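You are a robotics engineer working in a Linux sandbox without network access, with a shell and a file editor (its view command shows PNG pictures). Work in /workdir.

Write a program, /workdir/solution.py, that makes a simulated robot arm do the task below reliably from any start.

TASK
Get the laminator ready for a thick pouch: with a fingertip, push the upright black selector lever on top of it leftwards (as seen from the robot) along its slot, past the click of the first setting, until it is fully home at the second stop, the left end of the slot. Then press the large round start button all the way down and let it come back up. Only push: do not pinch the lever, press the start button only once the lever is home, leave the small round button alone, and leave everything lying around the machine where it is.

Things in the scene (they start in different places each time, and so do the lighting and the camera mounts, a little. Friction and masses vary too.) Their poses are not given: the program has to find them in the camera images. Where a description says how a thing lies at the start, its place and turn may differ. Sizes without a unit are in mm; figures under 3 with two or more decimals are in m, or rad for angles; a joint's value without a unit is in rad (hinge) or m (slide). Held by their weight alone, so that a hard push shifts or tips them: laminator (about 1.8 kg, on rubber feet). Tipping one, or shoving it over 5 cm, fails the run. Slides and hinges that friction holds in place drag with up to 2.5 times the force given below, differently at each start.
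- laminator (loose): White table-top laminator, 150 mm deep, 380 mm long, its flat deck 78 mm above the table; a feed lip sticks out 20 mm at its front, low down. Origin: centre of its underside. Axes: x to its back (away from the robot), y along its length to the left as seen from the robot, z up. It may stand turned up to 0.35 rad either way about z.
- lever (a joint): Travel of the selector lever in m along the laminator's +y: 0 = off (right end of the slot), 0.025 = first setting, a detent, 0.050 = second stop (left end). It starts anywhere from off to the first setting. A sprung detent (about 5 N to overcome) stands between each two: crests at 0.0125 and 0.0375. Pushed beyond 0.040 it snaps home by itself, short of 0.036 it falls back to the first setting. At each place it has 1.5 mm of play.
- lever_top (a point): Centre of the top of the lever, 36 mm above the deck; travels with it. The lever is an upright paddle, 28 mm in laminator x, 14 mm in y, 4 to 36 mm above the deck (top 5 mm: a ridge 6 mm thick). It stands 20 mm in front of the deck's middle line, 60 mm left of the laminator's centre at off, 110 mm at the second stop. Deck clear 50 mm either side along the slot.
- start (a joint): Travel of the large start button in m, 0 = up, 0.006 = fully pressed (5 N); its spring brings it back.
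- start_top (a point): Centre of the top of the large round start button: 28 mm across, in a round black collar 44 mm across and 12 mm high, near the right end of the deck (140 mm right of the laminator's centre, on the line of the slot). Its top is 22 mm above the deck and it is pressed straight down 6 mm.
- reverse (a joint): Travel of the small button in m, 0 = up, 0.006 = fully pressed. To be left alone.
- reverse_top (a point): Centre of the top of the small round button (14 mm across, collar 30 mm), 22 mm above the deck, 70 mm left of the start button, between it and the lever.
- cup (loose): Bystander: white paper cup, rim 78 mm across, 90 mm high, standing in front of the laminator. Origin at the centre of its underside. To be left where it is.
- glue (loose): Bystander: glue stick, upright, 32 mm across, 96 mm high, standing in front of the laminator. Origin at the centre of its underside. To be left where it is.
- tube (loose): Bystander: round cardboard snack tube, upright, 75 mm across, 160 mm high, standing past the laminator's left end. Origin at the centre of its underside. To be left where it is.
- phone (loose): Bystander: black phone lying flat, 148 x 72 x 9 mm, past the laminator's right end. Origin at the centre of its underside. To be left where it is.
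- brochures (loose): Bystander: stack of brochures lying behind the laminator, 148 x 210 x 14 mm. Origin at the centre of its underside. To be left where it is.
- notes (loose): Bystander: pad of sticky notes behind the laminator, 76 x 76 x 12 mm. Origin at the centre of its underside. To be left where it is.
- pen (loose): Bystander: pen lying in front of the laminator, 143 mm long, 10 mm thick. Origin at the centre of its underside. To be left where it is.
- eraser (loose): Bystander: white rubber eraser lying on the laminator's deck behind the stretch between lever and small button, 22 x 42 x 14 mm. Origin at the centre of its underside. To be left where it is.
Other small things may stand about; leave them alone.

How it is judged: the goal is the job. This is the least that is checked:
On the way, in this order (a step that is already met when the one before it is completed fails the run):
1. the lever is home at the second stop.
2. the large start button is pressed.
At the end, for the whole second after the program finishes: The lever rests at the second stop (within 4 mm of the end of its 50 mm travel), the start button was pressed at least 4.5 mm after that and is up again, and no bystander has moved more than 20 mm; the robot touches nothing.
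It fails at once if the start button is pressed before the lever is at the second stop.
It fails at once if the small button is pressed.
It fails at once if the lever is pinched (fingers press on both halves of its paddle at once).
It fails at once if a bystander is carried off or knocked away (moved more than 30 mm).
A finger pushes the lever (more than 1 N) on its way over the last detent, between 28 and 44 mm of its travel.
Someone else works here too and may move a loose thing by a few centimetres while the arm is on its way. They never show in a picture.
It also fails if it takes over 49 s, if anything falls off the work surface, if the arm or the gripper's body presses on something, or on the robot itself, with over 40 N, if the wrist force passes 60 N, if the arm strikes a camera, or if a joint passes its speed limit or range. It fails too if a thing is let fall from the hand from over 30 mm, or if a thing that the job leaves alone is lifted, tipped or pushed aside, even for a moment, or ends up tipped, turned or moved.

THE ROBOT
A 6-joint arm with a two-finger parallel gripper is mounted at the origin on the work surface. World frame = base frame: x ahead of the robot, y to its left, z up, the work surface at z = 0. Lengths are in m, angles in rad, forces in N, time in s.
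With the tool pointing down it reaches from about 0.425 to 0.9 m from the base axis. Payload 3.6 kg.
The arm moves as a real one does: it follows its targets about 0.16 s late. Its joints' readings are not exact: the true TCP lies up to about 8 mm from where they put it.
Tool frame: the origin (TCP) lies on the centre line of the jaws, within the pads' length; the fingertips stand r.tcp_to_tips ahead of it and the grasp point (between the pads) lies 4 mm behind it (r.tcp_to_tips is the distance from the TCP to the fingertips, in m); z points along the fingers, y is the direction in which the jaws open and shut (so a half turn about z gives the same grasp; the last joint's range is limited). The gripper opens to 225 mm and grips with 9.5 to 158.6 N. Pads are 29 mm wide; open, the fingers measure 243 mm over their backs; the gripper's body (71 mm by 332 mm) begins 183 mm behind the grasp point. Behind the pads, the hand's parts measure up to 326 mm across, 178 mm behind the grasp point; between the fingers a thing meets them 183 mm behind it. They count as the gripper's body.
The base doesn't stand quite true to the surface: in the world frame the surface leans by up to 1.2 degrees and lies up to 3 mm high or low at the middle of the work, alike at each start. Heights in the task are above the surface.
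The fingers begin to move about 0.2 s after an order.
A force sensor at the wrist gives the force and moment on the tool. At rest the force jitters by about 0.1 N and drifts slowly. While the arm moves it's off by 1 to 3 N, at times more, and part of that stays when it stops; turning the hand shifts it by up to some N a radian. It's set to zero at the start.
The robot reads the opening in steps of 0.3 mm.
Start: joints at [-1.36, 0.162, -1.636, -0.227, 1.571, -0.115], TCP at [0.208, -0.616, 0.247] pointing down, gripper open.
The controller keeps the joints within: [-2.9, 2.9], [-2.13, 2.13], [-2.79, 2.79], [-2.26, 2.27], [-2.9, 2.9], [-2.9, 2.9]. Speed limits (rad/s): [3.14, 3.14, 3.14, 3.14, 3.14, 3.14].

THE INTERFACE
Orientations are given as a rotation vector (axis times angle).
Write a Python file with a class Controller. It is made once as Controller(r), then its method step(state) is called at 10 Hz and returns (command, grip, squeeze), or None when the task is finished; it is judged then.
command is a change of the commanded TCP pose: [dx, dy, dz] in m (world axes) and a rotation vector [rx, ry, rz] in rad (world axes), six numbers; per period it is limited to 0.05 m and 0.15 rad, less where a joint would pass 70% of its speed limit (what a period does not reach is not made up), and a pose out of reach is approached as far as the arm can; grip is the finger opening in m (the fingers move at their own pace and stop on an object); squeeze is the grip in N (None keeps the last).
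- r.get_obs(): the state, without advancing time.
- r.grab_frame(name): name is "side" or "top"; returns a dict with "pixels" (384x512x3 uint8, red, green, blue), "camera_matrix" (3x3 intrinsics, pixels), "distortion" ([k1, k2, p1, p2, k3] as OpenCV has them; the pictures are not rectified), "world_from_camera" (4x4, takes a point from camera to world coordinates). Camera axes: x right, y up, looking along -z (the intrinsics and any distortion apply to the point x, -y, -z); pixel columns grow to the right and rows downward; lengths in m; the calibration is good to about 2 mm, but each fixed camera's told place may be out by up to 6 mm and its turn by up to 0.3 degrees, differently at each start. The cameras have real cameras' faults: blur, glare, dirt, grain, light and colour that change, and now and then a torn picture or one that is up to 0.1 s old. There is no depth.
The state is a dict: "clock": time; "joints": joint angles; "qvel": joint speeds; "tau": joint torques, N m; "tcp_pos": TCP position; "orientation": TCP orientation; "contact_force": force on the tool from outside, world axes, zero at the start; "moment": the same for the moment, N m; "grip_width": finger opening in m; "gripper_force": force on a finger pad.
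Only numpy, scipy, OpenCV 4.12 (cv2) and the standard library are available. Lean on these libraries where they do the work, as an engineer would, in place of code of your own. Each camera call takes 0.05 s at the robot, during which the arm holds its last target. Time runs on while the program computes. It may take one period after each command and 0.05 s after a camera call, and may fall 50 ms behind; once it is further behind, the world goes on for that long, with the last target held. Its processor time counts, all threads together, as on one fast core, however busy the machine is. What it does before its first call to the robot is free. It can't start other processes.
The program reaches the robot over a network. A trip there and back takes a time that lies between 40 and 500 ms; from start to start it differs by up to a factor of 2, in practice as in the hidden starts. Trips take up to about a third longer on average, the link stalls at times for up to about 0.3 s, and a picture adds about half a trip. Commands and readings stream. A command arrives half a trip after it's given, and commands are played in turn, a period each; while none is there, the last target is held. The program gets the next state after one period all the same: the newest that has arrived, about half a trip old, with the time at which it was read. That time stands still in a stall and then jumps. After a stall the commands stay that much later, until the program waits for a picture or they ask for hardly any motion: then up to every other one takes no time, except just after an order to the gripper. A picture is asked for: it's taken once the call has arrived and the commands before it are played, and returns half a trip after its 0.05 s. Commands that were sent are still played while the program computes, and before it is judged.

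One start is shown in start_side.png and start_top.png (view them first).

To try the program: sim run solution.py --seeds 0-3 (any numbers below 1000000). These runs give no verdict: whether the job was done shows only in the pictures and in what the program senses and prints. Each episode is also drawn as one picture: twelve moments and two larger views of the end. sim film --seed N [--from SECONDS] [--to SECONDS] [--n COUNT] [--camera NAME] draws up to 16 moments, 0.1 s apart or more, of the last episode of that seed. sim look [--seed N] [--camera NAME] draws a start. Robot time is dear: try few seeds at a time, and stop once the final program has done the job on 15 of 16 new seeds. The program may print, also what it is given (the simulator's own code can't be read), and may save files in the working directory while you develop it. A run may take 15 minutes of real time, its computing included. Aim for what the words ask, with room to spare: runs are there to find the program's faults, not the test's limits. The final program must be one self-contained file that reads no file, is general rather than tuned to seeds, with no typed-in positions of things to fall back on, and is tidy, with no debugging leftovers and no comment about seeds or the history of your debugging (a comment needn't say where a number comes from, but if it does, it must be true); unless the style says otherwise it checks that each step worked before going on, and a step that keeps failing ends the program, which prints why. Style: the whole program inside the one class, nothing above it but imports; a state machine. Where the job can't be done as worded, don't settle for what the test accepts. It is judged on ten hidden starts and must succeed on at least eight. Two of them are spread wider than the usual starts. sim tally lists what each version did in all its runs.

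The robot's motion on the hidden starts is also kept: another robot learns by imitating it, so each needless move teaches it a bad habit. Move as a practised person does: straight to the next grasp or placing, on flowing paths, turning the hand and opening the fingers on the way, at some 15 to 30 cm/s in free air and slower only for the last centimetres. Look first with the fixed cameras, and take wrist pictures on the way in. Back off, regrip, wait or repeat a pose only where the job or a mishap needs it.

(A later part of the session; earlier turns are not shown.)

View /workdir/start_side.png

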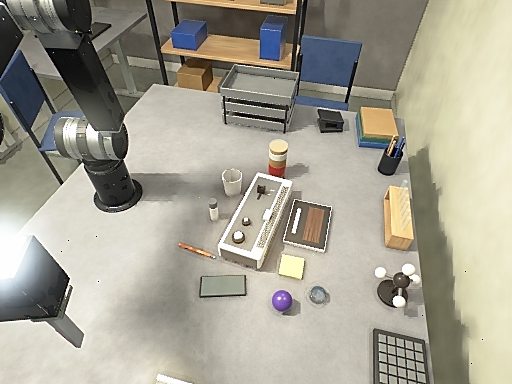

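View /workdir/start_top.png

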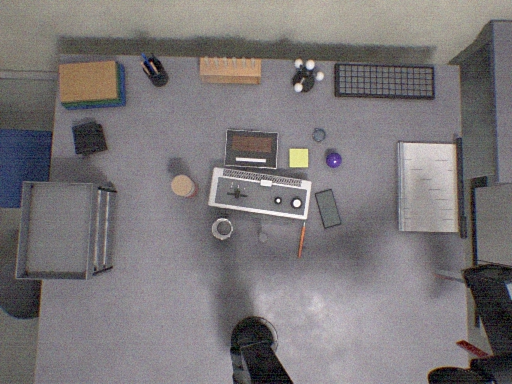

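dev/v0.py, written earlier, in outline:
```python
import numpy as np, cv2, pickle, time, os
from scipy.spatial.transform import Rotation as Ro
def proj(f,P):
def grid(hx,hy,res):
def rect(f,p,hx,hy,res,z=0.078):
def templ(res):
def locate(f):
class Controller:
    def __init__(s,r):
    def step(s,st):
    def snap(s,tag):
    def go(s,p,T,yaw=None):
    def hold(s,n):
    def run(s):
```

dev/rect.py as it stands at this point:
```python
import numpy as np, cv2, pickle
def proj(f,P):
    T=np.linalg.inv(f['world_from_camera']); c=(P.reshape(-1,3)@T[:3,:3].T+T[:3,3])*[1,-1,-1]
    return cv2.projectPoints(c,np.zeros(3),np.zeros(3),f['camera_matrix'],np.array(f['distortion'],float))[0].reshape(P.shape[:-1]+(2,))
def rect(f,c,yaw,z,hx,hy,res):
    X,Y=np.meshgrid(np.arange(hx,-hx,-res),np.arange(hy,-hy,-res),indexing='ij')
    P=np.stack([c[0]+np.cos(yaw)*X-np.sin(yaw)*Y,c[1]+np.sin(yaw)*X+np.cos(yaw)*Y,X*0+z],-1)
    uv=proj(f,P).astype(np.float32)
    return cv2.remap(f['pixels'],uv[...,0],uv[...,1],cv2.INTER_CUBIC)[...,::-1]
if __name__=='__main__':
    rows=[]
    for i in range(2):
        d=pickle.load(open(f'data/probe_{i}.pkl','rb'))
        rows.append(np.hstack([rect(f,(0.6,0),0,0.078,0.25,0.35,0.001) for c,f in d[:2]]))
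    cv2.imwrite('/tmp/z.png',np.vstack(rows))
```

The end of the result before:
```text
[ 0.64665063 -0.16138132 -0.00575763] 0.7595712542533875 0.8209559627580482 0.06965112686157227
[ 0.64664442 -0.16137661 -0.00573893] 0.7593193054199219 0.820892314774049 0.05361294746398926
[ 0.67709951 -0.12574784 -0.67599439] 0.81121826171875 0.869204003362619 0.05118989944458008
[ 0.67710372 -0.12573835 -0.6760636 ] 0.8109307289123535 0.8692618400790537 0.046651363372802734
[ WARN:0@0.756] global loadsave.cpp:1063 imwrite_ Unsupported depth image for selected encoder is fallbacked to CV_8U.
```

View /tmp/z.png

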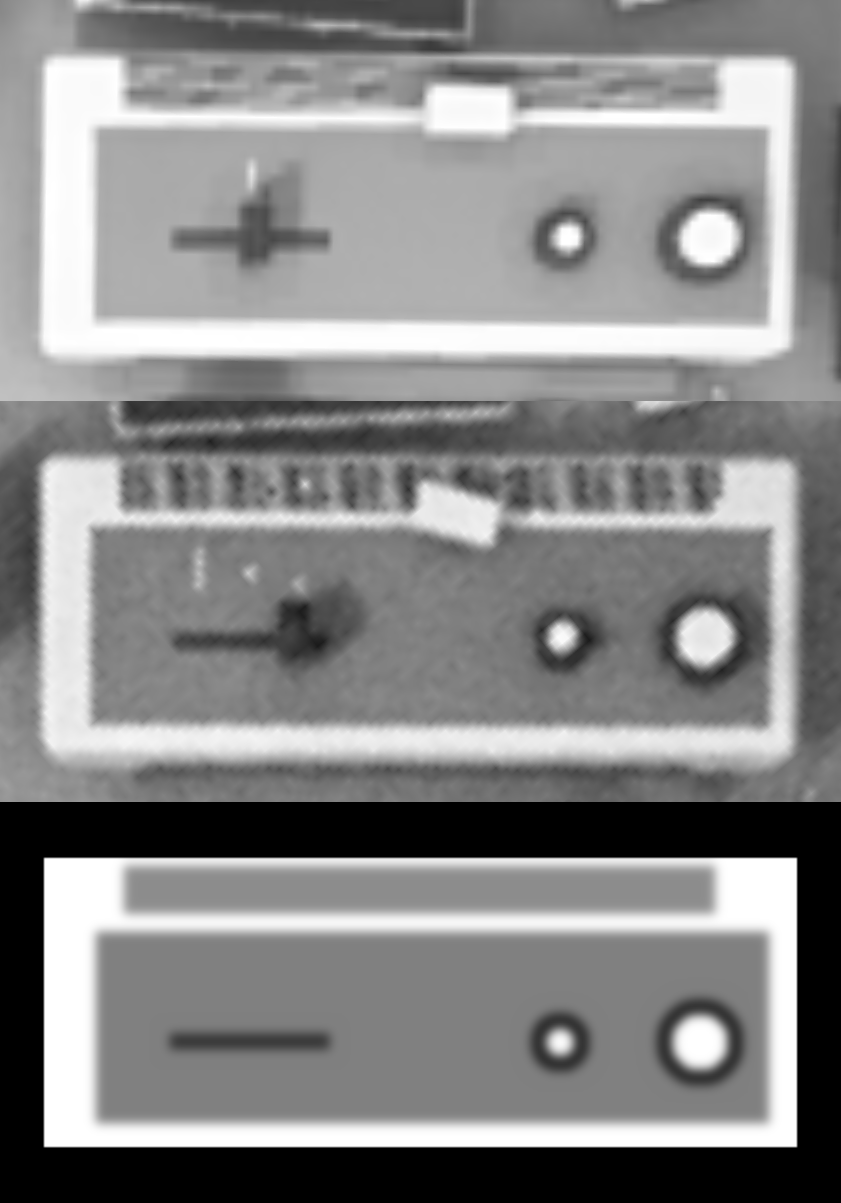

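```bash
cd /workdir; sim run dev/v0.py --seeds 1; ls data pics | grep -v look; cat > dev/show.py <<'E'
import pickle,sys,numpy as np,cv2
np.set_printoptions(precision=4,suppress=True,linewidth=200)
log,fr=pickle.load(open(sys.argv[1],'rb'))
ims=[cv2.putText(cv2.resize(f['pixels'][60:340,130:410,::-1],None,fx=1.7,fy=1.7,interpolation=cv2.INTER_CUBIC),t,(5,20),0,.7,(0,0,255),2) for t,c,f,o in fr]
while len(ims)%4: ims.append(ims[0]*0)
cv2.imwrite('/tmp/z.png',np.vstack([np.hstack(ims[i:i+4]) for i in range(0,len(ims),4)]))
for st,p in log: print('%.2f'%st['clock'],(st['tcp_pos']*1e3).round(1),((p-st['tcp_pos'])*1e3).round(1),st['contact_force'].round(1),'%.3f %.2f'%(st['grip_width'],st['joints'][5]))
E
python dev/show.py data/v0_2.pkl
```

View /tmp/z.png

```text
seed 1: ran (27.18 s, 0.07 s of it while the program computed)
  peaks (forces smoothed over 0.04 s; joint_speed as a share of its limit): {'wrist_N': 41.65, 'joint_speed': 0.37}
  printed:
    [ 0.64665063 -0.16138132 -0.00575763] 0.7595712542533875 0.8209559627580482
seed 1 drawn, picture: /workdir/pics/film_3_1.png
1 run
data:
probe_0.pkl
probe_1.pkl
v0_2.pkl

pics:
film_3_1.png
0.00 [ 208.  -615.5  246. ] [0. 0. 0.] [0. 0. 0.] 0.225 -0.12
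0.38 [ 208.  -615.5  246. ] [ 0.8  0.9 -0.1] [0.1 0.1 0.1] 0.225 -0.12
0.49 [ 208.  -615.5  246. ] [ 3.   3.4 -0.5] [ 0.  -0.2  0.1] 0.225 -0.12
0.58 [ 208.3 -615.4  246.2] [ 6.4  7.4 -1.1] [-0.  -1.6  0.8] 0.222 -0.12
0.69 [ 210.8 -612.   245.9] [ 8.9  9.6 -1.5] [-0.4 -0.2 -0. ] 0.209 -0.12
0.79 [ 215.  -607.4  245.2] [11.  12.  -1.8] [-0.3 -0.2  0.4] 0.196 -0.12
0.88 [ 220.1 -602.   244.7] [13.4 15.  -2.3] [-0.3 -0.2  0.3] 0.184 -0.13
0.98 [ 226.7 -594.8  243.9] [15.3 17.4 -2.7] [ 0.2 -0.4  0.4] 0.170 -0.13
1.08 [ 234.4 -586.4  242.8] [17.2 19.6 -3. ] [-0.4 -0.   0.6] 0.156 -0.14
1.18 [ 243.1 -576.7  241.6] [19.  21.8 -3.3] [-0.6 -0.1  0.1] 0.143 -0.15
1.28 [ 252.7 -566.   240.2] [20.7 23.8 -3.6] [0.3 0.2 0.6] 0.130 -0.16
1.38 [ 263.3 -554.2  238.7] [22.3 25.6 -3.8] [0.7 0.3 0.7] 0.116 -0.17
1.47 [ 272.7 -543.6  237.4] [25.7 29.4 -4.3] [ 0.5  0.6 -0.2] 0.105 -0.17
1.59 [ 287.2 -527.4  235.3] [24.7 28.3 -4.2] [-0.6  0.8 -0.1] 0.088 -0.19
1.69 [ 299.8 -513.3  233.5] [26.1 30.  -4.4] [-0.1 -0.2  0.2] 0.074 -0.19
1.79 [ 313.3 -498.3  231.5] [27.2 31.2 -4.5] [-0.6  0.8  0.7] 0.061 -0.20
1.89 [ 327.3 -482.6  229.5] [28.1 32.2 -4.7] [0.1 0.1 1. ] 0.047 -0.21
1.98 [ 340.6 -467.7  227.7] [30.1 34.4 -4.9] [0.1 0.2 0.6] 0.035 -0.22
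2.09 [ 356.6 -449.7  225.3] [29.4 33.7 -4.8] [0.8 0.4 0. ] 0.020 -0.23
2.18 [ 370.5 -434.1  223.3] [31.1 35.6 -5.1] [1.1 1.  0. ] 0.008 -0.23
2.29 [ 387.2 -415.3  220.9] [30.2 34.4 -4.9] [1.1 0.6 0.9] 0.001 -0.24
2.39 [ 402.8 -397.9  218.7] [30.3 34.6 -4.9] [0.6 0.5 0.9] 0.001 -0.24
2.49 [ 418.4 -380.3  216.6] [30.3 34.5 -5.1] [ 0.7  0.7 -0.2] 0.001 -0.25
2.58 [ 432.8 -364.3  215.7] [31.4 35.8 -6.4] [ 0.6  1.  -0.2] 0.001 -0.25
2.69 [ 449.9 -345.6  215.7] [29.5 34.2 -8.6] [0.2 0.1 1.6] 0.001 -0.26
2.78 [ 464.1 -329.8  214.5] [30.2 35.1 -9.5] [0.4 0.7 2. ] 0.001 -0.26
2.88 [ 478.5 -312.2  211.4] [30.3 33.7 -8.5] [0.  0.8 0.8] 0.001 -0.27
2.98 [ 491.7 -294.2  207. ] [31.1 31.4 -6.1] [0.  0.4 0.3] 0.001 -0.27
3.09 [ 505.7 -275.5  202.6] [30.6 27.9 -3.6] [ 0.   0.9 -1.2] 0.001 -0.28
3.19 [ 519.6 -260.   200.7] [29.6 26.7 -3.5] [ 0.9  0.5 -0.5] 0.001 -0.28
3.28 [ 531.8 -246.2  198.9] [29.5 26.6 -3.6] [ 0.8  1.  -0.1] 0.001 -0.29
3.39 [ 545.6 -230.7  197. ] [27.1 23.9 -3.3] [0.7 0.3 0.1] 0.001 -0.29
3.49 [ 557.9 -217.4  195.4] [25.3 22.3 -3.2] [ 0.1  0.6 -0.6] 0.001 -0.30
3.59 [ 570.5 -205.6  194.3] [22.2 21.2 -3.4] [ 0.5  0.8 -0.5] 0.001 -0.30
3.68 [ 581.1 -195.4  192.9] [20.2 20.6 -3.3] [ 0.4  0.7 -0.5] 0.001 -0.31
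3.79 [ 592.1 -184.2  191.3] [16.6 17.7 -2.8] [1.2 1.1 0.2] 0.001 -0.32
3.89 [ 600.9 -174.9  190. ] [14.1 15.5 -2.4] [0.4 0.7 0.2] 0.001 -0.32
3.99 [ 608.5 -166.7  189. ] [11.5 12.9 -2. ] [-0.   1.1  0.1] 0.001 -0.33
4.08 [ 614.3 -160.4  188.2] [ 9.4 10.7 -1.7] [0.6 0.9 0.3] 0.001 -0.33
4.18 [ 619.4 -154.8  187.5] [ 6.6  7.7 -1.4] [0.5 0.8 0.3] 0.001 -0.34
4.28 [ 623.1 -150.7  187. ] [ 3.6  4.4 -1. ] [ 0.6  1.2 -0. ] 0.001 -0.34
4.39 [ 625.5 -148.   186.7] [ 1.2  1.7 -0.7] [0.4 1.1 0.4] 0.001 -0.34
4.48 [ 626.4 -147.   186.6] [ 0.3  0.8 -0.6] [0.4 0.9 0.3] 0.001 -0.34
4.58 [ 626.7 -146.8  186.6] [ 0.   0.5 -0.6] [0.3 0.7 0.4] 0.001 -0.34
4.69 [ 626.8 -146.7  186.6] [-0.   0.5 -0.6] [0.2 0.5 0.2] 0.001 -0.34
5.03 [ 626.8 -146.7  186.6] [-0.   0.4 -0.6] [0.2 0.6 0.2] 0.001 -0.34
5.13 [ 626.8 -146.7  186.5] [-0.   0.4 -0.5] [0.4 0.7 0.2] 0.001 -0.34
5.24 [ 626.8 -146.6  186.5] [-0.   0.4 -0.5] [0.2 1.  0. ] 0.001 -0.33
5.34 [ 626.8 -146.6  186.5] [-0.   0.4 -0.5] [0.1 0.4 0.2] 0.001 -0.29
5.44 [ 626.8 -146.6  186.5] [-0.   0.3 -0.5] [0.4 0.6 0.3] 0.001 -0.24
5.53 [ 626.8 -146.6  186.5] [-0.   0.3 -0.5] [0.6 0.6 0.6] 0.001 -0.18
5.63 [ 626.8 -146.5  186.5] [-0.   0.3 -0.5] [0.6 1.  0.3] 0.001 -0.10
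5.73 [ 626.8 -146.5  186.5] [-0.1  0.2 -0.5] [0.  1.  0.3] 0.001 -0.01
5.83 [ 626.8 -146.5  186.5] [-0.1  0.2 -0.5] [0.3 0.4 0.3] 0.001 0.09
5.94 [ 626.8 -146.4  186.5] [-0.1  0.2 -0.5] [0.  0.4 0.1] 0.001 0.21
6.03 [ 626.8 -146.4  186.5] [-0.1  0.1 -0.5] [ 0.2 -0.2  0.8] 0.001 0.32
6.14 [ 626.8 -146.4  186.4] [-0.1  0.1 -0.4] [0.3 0.6 0.4] 0.001 0.44
6.24 [ 626.8 -146.3  186.4] [-0.1  0.  -0.4] [0.1 0.5 0.7] 0.001 0.56
6.33 [ 626.8 -146.3  186.4] [-0.1  0.  -0.4] [-0.1  0.2 -0.2] 0.001 0.66
6.44 [ 626.8 -146.2  186.3] [-0.1 -0.  -0.3] [0.4 0.2 0.2] 0.001 0.78
6.54 [ 626.8 -146.2  186.3] [-0.1 -0.  -0.3] [-0.1  0.4  0.2] 0.001 0.89
6.64 [ 627.1 -146.3  186.5] [-0.3  0.  -0.5] [-0.1 -0.3  0.4] 0.001 0.98
6.74 [ 627.3 -146.4  186.8] [-0.6  0.1 -0.8] [-0.1 -0.5  0.7] 0.001 1.06
6.83 [ 627.4 -146.4  186.9] [-0.7  0.1 -0.9] [-0.2  0.1 -0.4] 0.001 1.12
6.94 [ 627.4 -146.4  186.9] [-0.7  0.1 -0.9] [-0.1  0.2  0.4] 0.001 1.18
7.04 [ 627.5 -146.4  186.9] [-0.7  0.1 -0.9] [0.  0.  0.1] 0.001 1.21
7.13 [ 627.5 -146.4  187. ] [-0.7  0.1 -1. ] [-0.3  0.   0.5] 0.001 1.22
7.23 [ 627.5 -146.4  186.9] [-0.7  0.1 -0.9] [-0.2 -0.3  0.2] 0.001 1.23
7.34 [ 627.5 -146.4  187. ] [-0.7  0.1 -1. ] [-0.3  0.1  0.3] 0.001 1.23
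7.67 [ 627.5 -146.4  187. ] [-0.7  0.1 -2.6] [-0.3 -0.2  0.3] 0.001 1.23
7.77 [ 627.4 -146.4  186.6] [-0.7  0.1 -6.7] [ 0.  -0.2  0.7] 0.001 1.23
7.86 [ 627.6 -146.5  185.6] [ -0.9   0.2 -12.4] [-1.   0.2 -1. ] 0.001 1.23
7.97 [ 629.8 -147.2  183.4] [ -3.1   1.  -18.6] [ 0.9 -0.2  2.4] 0.001 1.23
8.07 [ 628.9 -146.9  175.6] [ -2.2   0.6 -20.5] [-0.6  0.8  0.6] 0.001 1.23
8.18 [ 627.9 -146.9  165.4] [ -1.1   0.6 -20.4] [-0.3 -0.2  0.6] 0.001 1.23
8.28 [ 627.4 -146.7  155.4] [ -0.7   0.5 -20.5] [-0.6 -0.   0.5] 0.001 1.23
8.37 [ 627.2 -146.6  145.9] [ -0.4   0.4 -20.7] [-0.5 -0.   0.7] 0.001 1.23
8.47 [ 627.  -146.6  134.9] [ -0.2   0.3 -18.1] [ 0.1  0.1 -0.3] 0.001 1.23
8.57 [ 626.9 -146.5  125.5] [ -0.1   0.3 -15.4] [ 0.1  0.  -0.3] 0.001 1.23
8.67 [ 626.8 -146.5  117.9] [ -0.1   0.2 -12.3] [-0.5  0.2 -0.2] 0.001 1.23
8.78 [ 626.7 -146.5  110.8] [ 0.   0.2 -6.8] [-0.1 -0.  -0.5] 0.001 1.23
8.88 [ 626.7 -146.5  106.8] [ 0.   0.2 -2.8] [-0.3 -0.2 -0.2] 0.001 1.23
8.97 [ 626.8 -146.5  105.1] [-0.   0.2 -1.1] [-0.2 -0.1 -0.2] 0.001 1.23
9.07 [ 626.9 -146.5  104.8] [-0.2  0.3 -0.8] [-0.2 -0.1  0.2] 0.001 1.23
9.17 [ 626.9 -146.6  104.7] [-0.2  0.3 -0.7] [-0.3 -0.2  0.3] 0.001 1.23
9.53 [ 626.9 -146.5  104.6] [-0.1  1.8 -0.6] [-0.2 -0.2  0.3] 0.001 1.23
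9.62 [ 626.7 -146.3  104.4] [ 0.1  3.  -0.4] [-0.1 -0.5  0.7] 0.001 1.23
9.72 [ 626.5 -144.9  104. ] [ 0.2  3.2 -0. ] [ 0.1 -0.2  0.3] 0.001 1.23
9.82 [ 626.4 -143.6  103.6] [0.4 3.3 0.4] [ 0.  -0.1  0.5] 0.001 1.24
9.93 [ 626.5 -142.1  103.3] [0.3 3.3 0.7] [-0.2 -0.1  0.4] 0.001 1.24
10.02 [ 626.4 -140.6  102.9] [0.4 3.4 1.1] [-0.2  0.1  0.1] 0.001 1.24
10.12 [ 626.3 -139.   102.5] [0.5 3.2 1.5] [ 0.  -0.   0.6] 0.001 1.24
10.21 [ 626.2 -137.7  102.1] [0.6 3.4 1.9] [-0.  -0.1  0.6] 0.001 1.24
10.32 [ 626.1 -135.9  102.2] [0.7 3.2 1.8] [ 0.  -0.3  0.4] 0.001 1.25
10.42 [ 626.3 -134.6  102.9] [0.6 3.3 1.1] [-0.1  0.   0.2] 0.001 1.25
10.52 [ 626.6 -133.2  103.7] [0.2 3.4 0.3] [ 0.1 -0.4  0.4] 0.001 1.25
10.62 [ 626.8 -131.8  104.2] [ 0.   3.5 -0.2] [0.3 0.  0.2] 0.001 1.25
10.72 [ 626.8 -130.2  104.4] [ 0.   3.4 -0.4] [-0.2 -0.2  0. ] 0.001 1.26
10.82 [ 626.8 -128.7  104.5] [ 0.   3.4 -0.5] [-0.3  0.1  0.3] 0.001 1.26
10.92 [ 626.9 -127.3  104.5] [ 0.   3.5 -0.5] [0.1 0.  0.3] 0.001 1.26
11.03 [ 626.9 -125.7  104.5] [ 0.   3.4 -0.5] [-0.1 -0.1  0.3] 0.001 1.26
11.12 [ 626.9 -124.3  104.5] [ 0.   3.5 -0.5] [-0.1 -0.1  0.3] 0.001 1.26
11.22 [ 626.9 -122.7  104.5] [ 0.   3.4 -0.5] [-0.2 -0.2  0.3] 0.001 1.27
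11.32 [ 626.9 -121.3  104.5] [ 0.   3.5 -0.5] [-0.   0.2  0.5] 0.001 1.27
11.42 [ 626.9 -119.8  104.5] [ 0.   3.5 -0.5] [ 0.  -0.1  0.1] 0.001 1.27
11.53 [ 626.9 -118.2  104.5] [ 0.   3.4 -0.5] [-0.1 -0.3  0.1] 0.001 1.27
11.62 [ 626.9 -116.7  104.5] [ 0.   3.4 -0.5] [-0.2 -0.3  0.1] 0.001 1.28
11.72 [ 626.9 -115.3  104.5] [ 0.   3.5 -0.5] [-0.1 -0.5  0.3] 0.001 1.28
11.82 [ 626.9 -113.8  104.5] [ 0.   3.5 -0.5] [-0.1 -0.1  0.2] 0.001 1.28
11.93 [ 626.9 -112.2  104.5] [ 0.   3.4 -0.5] [-0.  -0.2  0.4] 0.001 1.28
12.02 [ 626.9 -110.8  104.5] [ 0.   3.5 -0.5] [ 0.2 -0.3  0.3] 0.001 1.28
12.12 [ 626.9 -109.2  104.5] [ 0.   3.4 -0.5] [ 0.2 -0.2  0.1] 0.001 1.29
12.22 [ 627.  -107.8  104.5] [ 0.   3.5 -0.5] [ 0.1 -0.   0.5] 0.001 1.29
12.32 [ 627.  -106.3  104.5] [ 0.   3.5 -0.5] [-0.1 -0.2  0.3] 0.001 1.29
12.43 [ 627.  -104.7  104.5] [ 0.   3.4 -0.5] [-0.2 -0.2  0.6] 0.001 1.29
12.53 [ 627.  -103.2  104.5] [ 0.   3.4 -0.5] [-0.2 -0.1  0.6] 0.001 1.30
12.62 [ 627.  -101.6  104.5] [-0.   3.3 -0.5] [0.2 0.4 0.5] 0.001 1.30
12.72 [ 627.1 -100.1  104.5] [-0.   3.3 -0.5] [-0.4 -1.6  0.2] 0.001 1.30
12.82 [627.1 -98.7 104.6] [-0.   3.4 -0.6] [-0.8 -3.9  0.2] 0.001 1.30
12.93 [627.1 -97.6 104.6] [-0.   3.8 -0.6] [-1.1 -8.7 -0.1] 0.001 1.31
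13.03 [627.1 -96.2 104.6] [-0.   3.9 -0.6] [-1.1 -7.2 -0.1] 0.001 1.31
13.12 [627.1 -94.8 104.6] [-0.   4.  -0.6] [-0.8 -6.1 -0.1] 0.001 1.31
13.22 [627.1 -93.  104.6] [-0.   3.8 -0.6] [-0.7 -5.3 -0.1] 0.001 1.31
13.32 [627.1 -91.4 104.5] [-0.   3.7 -0.5] [-0.5 -4.2 -0.1] 0.001 1.31
13.43 [627.1 -89.7 104.5] [-0.   3.4 -0.5] [-0.5 -3.6 -0.1] 0.001 1.32
13.53 [627.1 -88.  104.5] [-0.   3.3 -0.5] [-0.6 -2.6 -0. ] 0.001 1.32
13.62 [627.1 -86.4 104.5] [ 0.   3.1 -0.5] [-0.5 -1.9  0.3] 0.001 1.32
13.72 [627.1 -84.8 104.5] [ 0.   3.  -0.5] [-0.7 -1.1 -0. ] 0.001 1.32
13.82 [627.1 -83.3 104.5] [-0.   3.  -0.5] [-0.3 -0.4 -0.4] 0.001 1.33
13.93 [627.2 -81.8 104.5] [-0.1  3.  -0.5] [-0.2  0.1  0.1] 0.001 1.33
14.02 [627.2 -80.4 104.6] [-0.1  3.2 -0.6] [-0.  -0.3  0. ] 0.001 1.33
14.12 [627.2 -78.9 104.6] [-0.1  3.1 -0.6] [ 0.  -0.3  0.3] 0.001 1.33
14.22 [627.2 -77.5 104.6] [-0.1  3.3 -0.6] [-0.1 -1.5  0.3] 0.001 1.34
14.32 [627.2 -76.4 104.6] [-0.1  3.6 -0.6] [-0.6 -7.6 -0.6] 0.001 1.34
14.43 [627.2 -75.2 104.6] [-0.1  3.9 -0.6] [ 0.3 -7.7 -1.5] 0.001 1.34
14.53 [627.3 -73.8 104.6] [-0.1  4.  -0.6] [-0.  -7.5 -1.5] 0.001 1.34
14.62 [627.3 -72.3 104.6] [-0.1  4.  -0.6] [ 0.3 -7.5 -1.5] 0.001 1.35
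14.72 [627.3 -70.8 104.6] [-0.1  4.  -0.6] [ 0.2 -7.7 -1.4] 0.001 1.35
14.82 [627.2 -69.3 104.5] [-0.   4.  -0.5] [ 0.3 -7.9 -1.3] 0.001 1.35
14.93 [627.3 -67.8 104.5] [-0.1  4.  -0.5] [ 0.1 -7.8 -1.4] 0.001 1.35
15.02 [627.3 -66.4 104.5] [-0.   4.1 -0.5] [ 0.2 -8.1 -1.4] 0.001 1.35
15.12 [627.3 -64.8 104.5] [-0.   4.  -0.5] [ 0.  -7.9 -1.4] 0.001 1.36
15.22 [627.3 -63.4 104.5] [-0.   4.1 -0.5] [-0.  -7.6 -1.8] 0.001 1.36
15.32 [627.3 -61.9 104.5] [-0.   4.1 -0.5] [ 0.3 -7.4 -1.9] 0.001 1.36
15.42 [627.3 -60.4 104.5] [-0.   4.1 -0.5] [ 0.4 -7.8 -1.4] 0.001 1.36
15.52 [627.3 -58.9 104.5] [-0.   4.1 -0.5] [ 0.2 -7.5 -1.6] 0.001 1.37
15.62 [627.3 -57.3 104.5] [ 0.   4.  -0.5] [ 0.1 -7.6 -1.9] 0.001 1.37
15.72 [627.3 -56.1 104.5] [ 0.   4.4 -0.5] [ 0.1 -7.9 -1.7] 0.001 1.37
15.82 [627.3 -55.1 104.5] [ 0.   4.9 -0.5] [ 0.1 -7.8 -1.9] 0.001 1.37
15.93 [627.3 -53.6 104.5] [ 0.   4.9 -0.5] [ 0.  -7.5 -1.8] 0.001 1.37
16.02 [627.3 -52.1 104.5] [ 0.   4.9 -0.5] [-0.1 -7.6 -1.5] 0.001 1.38
16.12 [627.3 -50.8 104.5] [ 0.   5.  -0.5] [-0.1 -7.8 -1.8] 0.001 1.38
16.22 [627.3 -49.3 104.4] [ 0.   5.  -0.4] [-0.1 -7.8 -1.7] 0.001 1.38
16.32 [627.3 -47.6 104.4] [ 0.   4.9 -0.4] [ 0.3 -7.4 -1.6] 0.001 1.38
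16.42 [627.3 -46.3 104.4] [ 0.   5.  -0.4] [ 0.1 -7.5 -1.8] 0.001 1.39
16.52 [627.3 -44.6 104.4] [ 0.1  3.4 -0.4] [ 0.  -7.6 -2.1] 0.001 1.39
16.62 [627.3 -43.3 104.4] [ 0.1  2.  -0.4] [ 0.3 -6.8 -1.7] 0.001 1.39
16.73 [627.3 -42.5 104.4] [ 0.   1.2 -0.4] [-0.1 -7.2 -1.7] 0.001 1.39
16.82 [627.3 -42.3 104.4] [ 0.1  1.1 -0.4] [-0.1 -7.6 -1.7] 0.001 1.39
17.23 [627.3 -42.3 104.4] [ 0.  -0.5 -0.4] [ 0.  -7.6 -1.5] 0.001 1.39
17.32 [627.3 -42.3 104.4] [ 0.  -4.3 -0.4] [-0.1 -7.5 -1.7] 0.001 1.39
17.43 [627.3 -42.4 104.4] [ 0.  -8.6 -0.4] [ 0.  -4.6 -1.7] 0.001 1.39
17.52 [627.2 -43.9 104.4] [  0.1 -10.9  -0.4] [0.2 1.  0. ] 0.001 1.39
17.62 [626.9 -48.4 104.4] [ 0.4 -7.9 -0.4] [-0.3  0.   0.5] 0.001 1.38
17.73 [626.6 -52.3 104.4] [ 0.7 -3.9  1.9] [0.1 0.  0.5] 0.001 1.37
17.83 [626.4 -54.6 104.4] [ 0.9 -1.7  7.9] [-0.1 -0.2  0.5] 0.001 1.37
17.93 [626.2 -55.5 104.9] [ 1.  -0.8 15.6] [-0.1 -0.1 -1.3] 0.001 1.37
18.02 [626.1 -55.8 109.6] [ 1.1 -0.4 19.9] [-0.   0.1 -1.1] 0.001 1.37
18.12 [626.8 -56.1 117.7] [ 0.5 -0.1 19.9] [ 0.1 -0.2  0.1] 0.001 1.37
18.23 [627.3 -56.3 127.7] [-0.1  0.  16. ] [-0.2  0.   0.7] 0.001 1.37
18.33 [627.6 -56.4 136.1] [-0.3  0.1  9.9] [0.5 0.  0.7] 0.001 1.37
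18.43 [627.6 -56.4 142. ] [-0.4 -3.   3.9] [-0.2  0.   1.5] 0.001 1.37
18.52 [627.6 -56.6 145.2] [ -0.4 -11.5   0.3] [-0.1  0.8  1.4] 0.001 1.37
18.62 [627.4 -59.6 146.2] [ -0.3 -22.2  -1.2] [-0.3  1.1 -0.1] 0.001 1.36
18.73 [627.5 -67.9 147.1] [ -0.4 -31.4  -2.9] [-0.2  0.7  0.3] 0.001 1.35
18.83 [627.8 -80.5 148.8] [ -0.9 -39.3  -5.4] [-0.4  1.6  2.1] 0.001 1.33
18.93 [627.7 -97.  148.1] [ -0.9 -45.5  -5.7] [0.1 0.6 1. ] 0.001 1.31
19.02 [ 627.2 -115.   146.3] [ -0.6 -51.5  -4.8] [-0.3  0.9  0.2] 0.001 1.28
19.12 [ 627.1 -136.9  145.1] [ -0.6 -54.1  -4.6] [-0.5 -0.4 -0.6] 0.001 1.25
19.23 [ 627.3 -160.4  144.3] [ -1.  -54.6  -4.7] [ 0.2 -0.   0.4] 0.001 1.21
19.33 [ 627.5 -186.8  143.5] [ -1.3 -51.   -4.9] [-0.2 -0.5  0.7] 0.001 1.17
19.43 [ 627.3 -208.7  142.6] [ -1.2 -49.6  -4.8] [ 0.6 -0.4  0.5] 0.001 1.14
19.53 [ 627.  -233.4  141.5] [ -1.  -42.3  -4.5] [-0.  -1.1  0.3] 0.001 1.11
19.62 [ 626.8 -252.5  140.4] [ -0.9 -36.8  -3.9] [-0.6 -0.9  0.5] 0.001 1.08
19.73 [ 626.5 -271.9  138.9] [ -0.6 -26.2  -2.7] [-0.3 -1.4  0.2] 0.001 1.06
19.83 [ 626.2 -285.9  137.8] [ -0.4 -15.4  -1.8] [ 0.4 -1.4  0.1] 0.001 1.04
19.93 [ 626.1 -294.7  137.1] [-0.2 -6.5 -1.1] [-0.2 -1.8 -0.3] 0.001 1.03
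20.02 [ 626.  -299.6  136.8] [-0.2 -1.7 -0.8] [-0.3 -1.  -0.1] 0.001 1.02
20.12 [ 626.1 -300.9  136.6] [-0.2 -0.3 -0.6] [-0.3 -0.2  0.3] 0.001 1.02
20.23 [ 626.1 -301.2  136.6] [-0.3 -0.1 -0.6] [-0.   0.2  0.1] 0.001 1.02
20.60 [ 626.  -301.3  136.5] [-0.2  0.1 -1.7] [-0.3  0.2  0.3] 0.001 1.02
20.70 [ 626.  -301.3  136.2] [-0.1  0.1 -2.6] [0.  0.  0.6] 0.001 1.02
20.79 [ 625.8 -301.3  135.5] [ 0.   0.  -3.1] [-0.2  0.1  0.7] 0.001 1.02
20.90 [ 625.9 -301.4  134.7] [-0.1  0.1 -3.5] [-0.5 -0.4 -0.5] 0.001 1.02
20.99 [ 627.4 -302.3  135.1] [-1.6  1.  -5.1] [0.3 0.4 0.2] 0.001 1.02
21.10 [ 627.5 -302.7  133.9] [-1.6  1.4 -5.1] [ 0.  -0.2  0.5] 0.001 1.02
21.19 [ 626.8 -302.2  131.8] [-1.   1.  -4.2] [-0.1  0.1 -0. ] 0.001 1.02
21.30 [ 626.3 -301.9  129.9] [-0.5  0.7 -3.5] [-0.1  0.1  0.3] 0.001 1.02
21.39 [ 626.1 -301.8  128.5] [-0.3  0.5 -3.3] [-0.3 -0.1  0.4] 0.001 1.02
21.49 [ 626.  -301.7  127.2] [-0.2  0.4 -3.2] [-0.3  0.   0.2] 0.001 1.02
21.60 [ 625.9 -301.7  125.8] [-0.1  0.4 -3. ] [-0.3 -0.2  0.3] 0.001 1.02
21.70 [ 625.9 -301.7  124.5] [-0.1  0.4 -2.9] [-0.1 -0.2  0.6] 0.001 1.02
21.79 [ 625.9 -301.6  123.4] [-0.   0.4 -3. ] [0.1 0.2 0.3] 0.001 1.02
21.89 [ 625.9 -301.6  122.1] [-0.   0.4 -2.9] [-0.3 -0.2  0.3] 0.001 1.02
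22.00 [ 625.9 -301.6  120.9] [-0.   0.4 -2.9] [-0.2 -0.1  0.3] 0.001 1.02
22.10 [ 625.9 -301.6  119.7] [-0.   0.4 -2.9] [0.  0.1 0.4] 0.001 1.02
22.20 [ 625.9 -301.6  118.4] [-0.   0.4 -2.8] [-0.1 -0.2  0.6] 0.001 1.02
22.29 [ 625.9 -301.6  117.4] [-0.   0.4 -3. ] [ 0.  -0.1  0.6] 0.001 1.02
22.40 [ 625.9 -301.6  116.1] [-0.   0.4 -2.9] [-0.3  0.2  0.4] 0.001 1.02
22.49 [ 625.9 -301.6  114.9] [-0.   0.4 -2.9] [-0.1 -0.1  0.7] 0.001 1.02
22.60 [ 625.9 -301.6  113.6] [-0.   0.4 -2.8] [-0.1  0.2  0.6] 0.001 1.02
22.70 [ 625.9 -301.6  112.4] [-0.   0.4 -2.8] [-0.2 -0.3  0.4] 0.001 1.02
22.79 [ 625.9 -301.6  111.4] [-0.   0.4 -3. ] [ 0.  -0.   0.5] 0.001 1.02
22.90 [ 625.9 -301.6  110. ] [-0.   0.4 -2.8] [0.2 0.1 0.5] 0.001 1.02
22.99 [ 625.9 -301.6  109. ] [-0.   0.4 -3. ] [0.1 0.  0.5] 0.001 1.02
23.10 [ 625.9 -301.6  107.7] [-0.   0.4 -2.9] [-0.3  0.1  0.3] 0.001 1.02
23.20 [ 625.9 -301.6  106.4] [-0.   0.4 -2.8] [0.1 0.1 0.4] 0.001 1.02
23.29 [ 625.9 -301.6  105.3] [-0.   0.4 -2.9] [ 0.1 -0.1  0.6] 0.001 1.02
23.39 [ 625.9 -301.6  104.2] [-0.   0.4 -3. ] [-0.1 -0.2  0.4] 0.001 1.02
23.50 [ 625.9 -301.6  102.8] [-0.   0.4 -2.8] [-0.3 -0.   0.3] 0.001 1.02
23.60 [ 625.9 -301.6  101.7] [-0.   0.4 -2.9] [-0.  -0.1  0.5] 0.001 1.02
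23.70 [ 625.9 -301.6  100.4] [-0.   0.4 -2.8] [-0.   0.1  0.2] 0.001 1.02
23.78 [ 625.9 -301.6   99.5] [-0.   0.4 -3.1] [0.  0.  0.4] 0.001 1.02
23.90 [ 625.9 -301.6   98.1] [-0.   0.4 -2.9] [-0.  -0.2  0.5] 0.001 1.02
24.00 [ 625.9 -301.6   96.9] [-0.   0.4 -2.9] [0.  0.4 0.4] 0.001 1.02
24.10 [ 625.9 -301.6   95.6] [-0.   0.4 -2.8] [-0.4 -0.3  0.4] 0.001 1.02
24.20 [ 626.1 -301.8   95.1] [-0.3  0.5 -3.5] [-10.4   6.   18.3] 0.001 1.02
24.29 [ 626.3 -301.9   94.8] [-0.5  0.7 -3.2] [-19.   10.8  31.7] 0.001 1.02
24.40 [ 626.7 -302.1   94.8] [-0.9  0.8 -3.2] [-18.   11.9  33.4] 0.001 1.02
24.49 [ 626.9 -302.2   94.8] [-1.   0.9 -3.2] [-18.5  12.7  34.5] 0.001 1.02
24.83 [ 626.9 -302.2   94.7] [-1.   0.9 -1. ] [-19.1  12.9  34.9] 0.001 1.02
24.94 [ 626.9 -302.2   94.7] [-1.   1.   4.7] [-19.   12.8  34.9] 0.001 1.02
25.04 [ 626.6 -302.1   94.7] [-0.8  0.8 12.7] [-8.2  5.4 33.9] 0.001 1.02
25.13 [ 624.6 -300.8   95.4] [ 1.2 -0.4 21.2] [ 1.  -0.2  0.2] 0.001 1.02
25.24 [ 622.3 -299.4  100.8] [ 3.5 -1.8 25. ] [-0.6 -0.1 -1.7] 0.001 1.02
25.33 [ 623.8 -300.4  111.7] [ 2.1 -0.9 22.1] [ 0.  -0.1  0.4] 0.001 1.02
25.44 [ 625.1 -301.2  124.2] [ 0.8 -0.1 15.3] [-0.2 -0.4  1.1] 0.001 1.02
25.53 [ 625.6 -301.5  132.5] [0.2 0.2 9.1] [ 0.1 -0.3  0.6] 0.001 1.02
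25.64 [ 625.9 -301.6  138.9] [-0.   0.4  2.7] [ 0.1 -0.3  1.3] 0.001 1.02
25.73 [ 625.9 -301.6  141.1] [-0.   0.4  0.5] [ 0.2 -0.2  0.9] 0.001 1.02
25.83 [ 625.7 -301.6  141.7] [ 0.1  0.3 -0.1] [-0.  -0.1  0.5] 0.001 1.02
```

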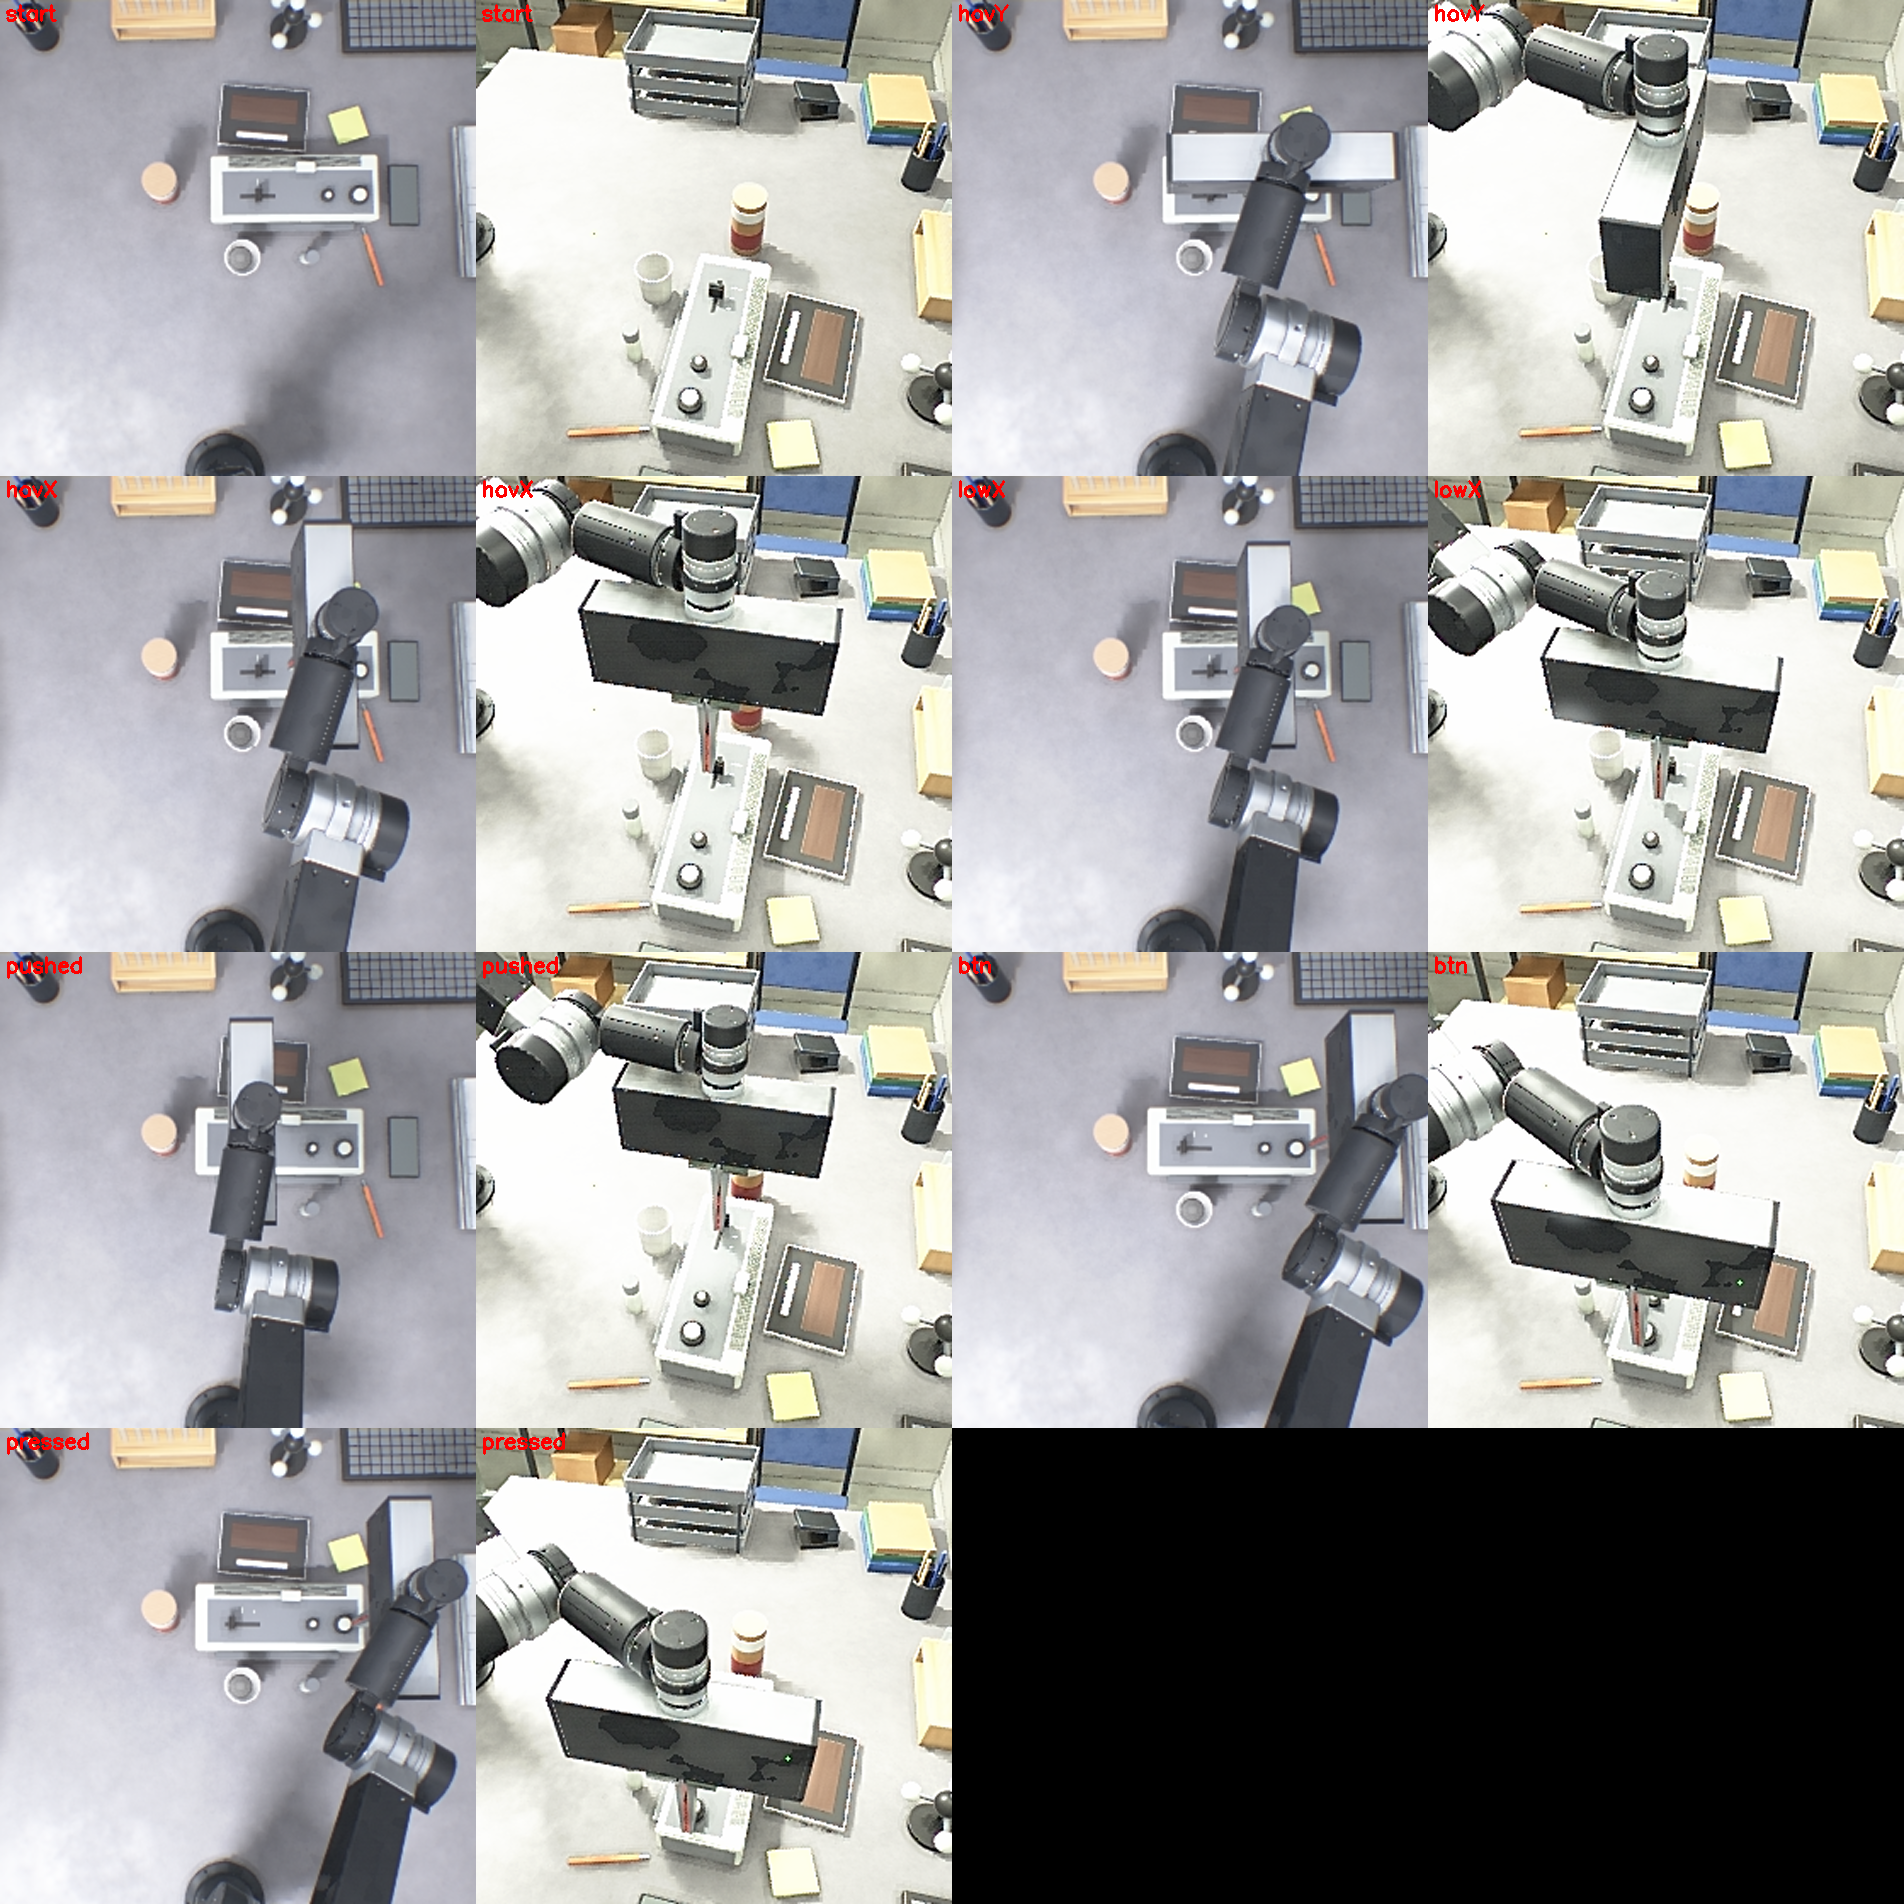

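```bash
cd /workdir; python - <<'E'
import sys; sys.path.insert(0,'dev')
from v0 import *
log,fr=pickle.load(open('data/v0_2.pkl','rb'))
ims=[]
for t,c,f,o in fr:
    if c=='side' and t in('hovX','lowX','pushed','btn'):
        P=o['tcp_pos']+np.array([[0,0,-.008],[0,0,.05],[0,0,.1]]); uv=proj(f,P); u,v=uv[0].astype(int)
        im=cv2.resize(f['pixels'][v-45:v+25,u-25:u+25,::-1],None,fx=9,fy=9,interpolation=cv2.INTER_NEAREST)
        for q in uv: cv2.circle(im,tuple(((q-[u-25,v-45]+.5)*9).astype(int)),4,(0,255,0),-1)
        ims.append(im)
cv2.imwrite('/tmp/z.png',np.hstack(ims))
E
```

View /tmp/z.png

View /workdir/pics/film_3_1.png

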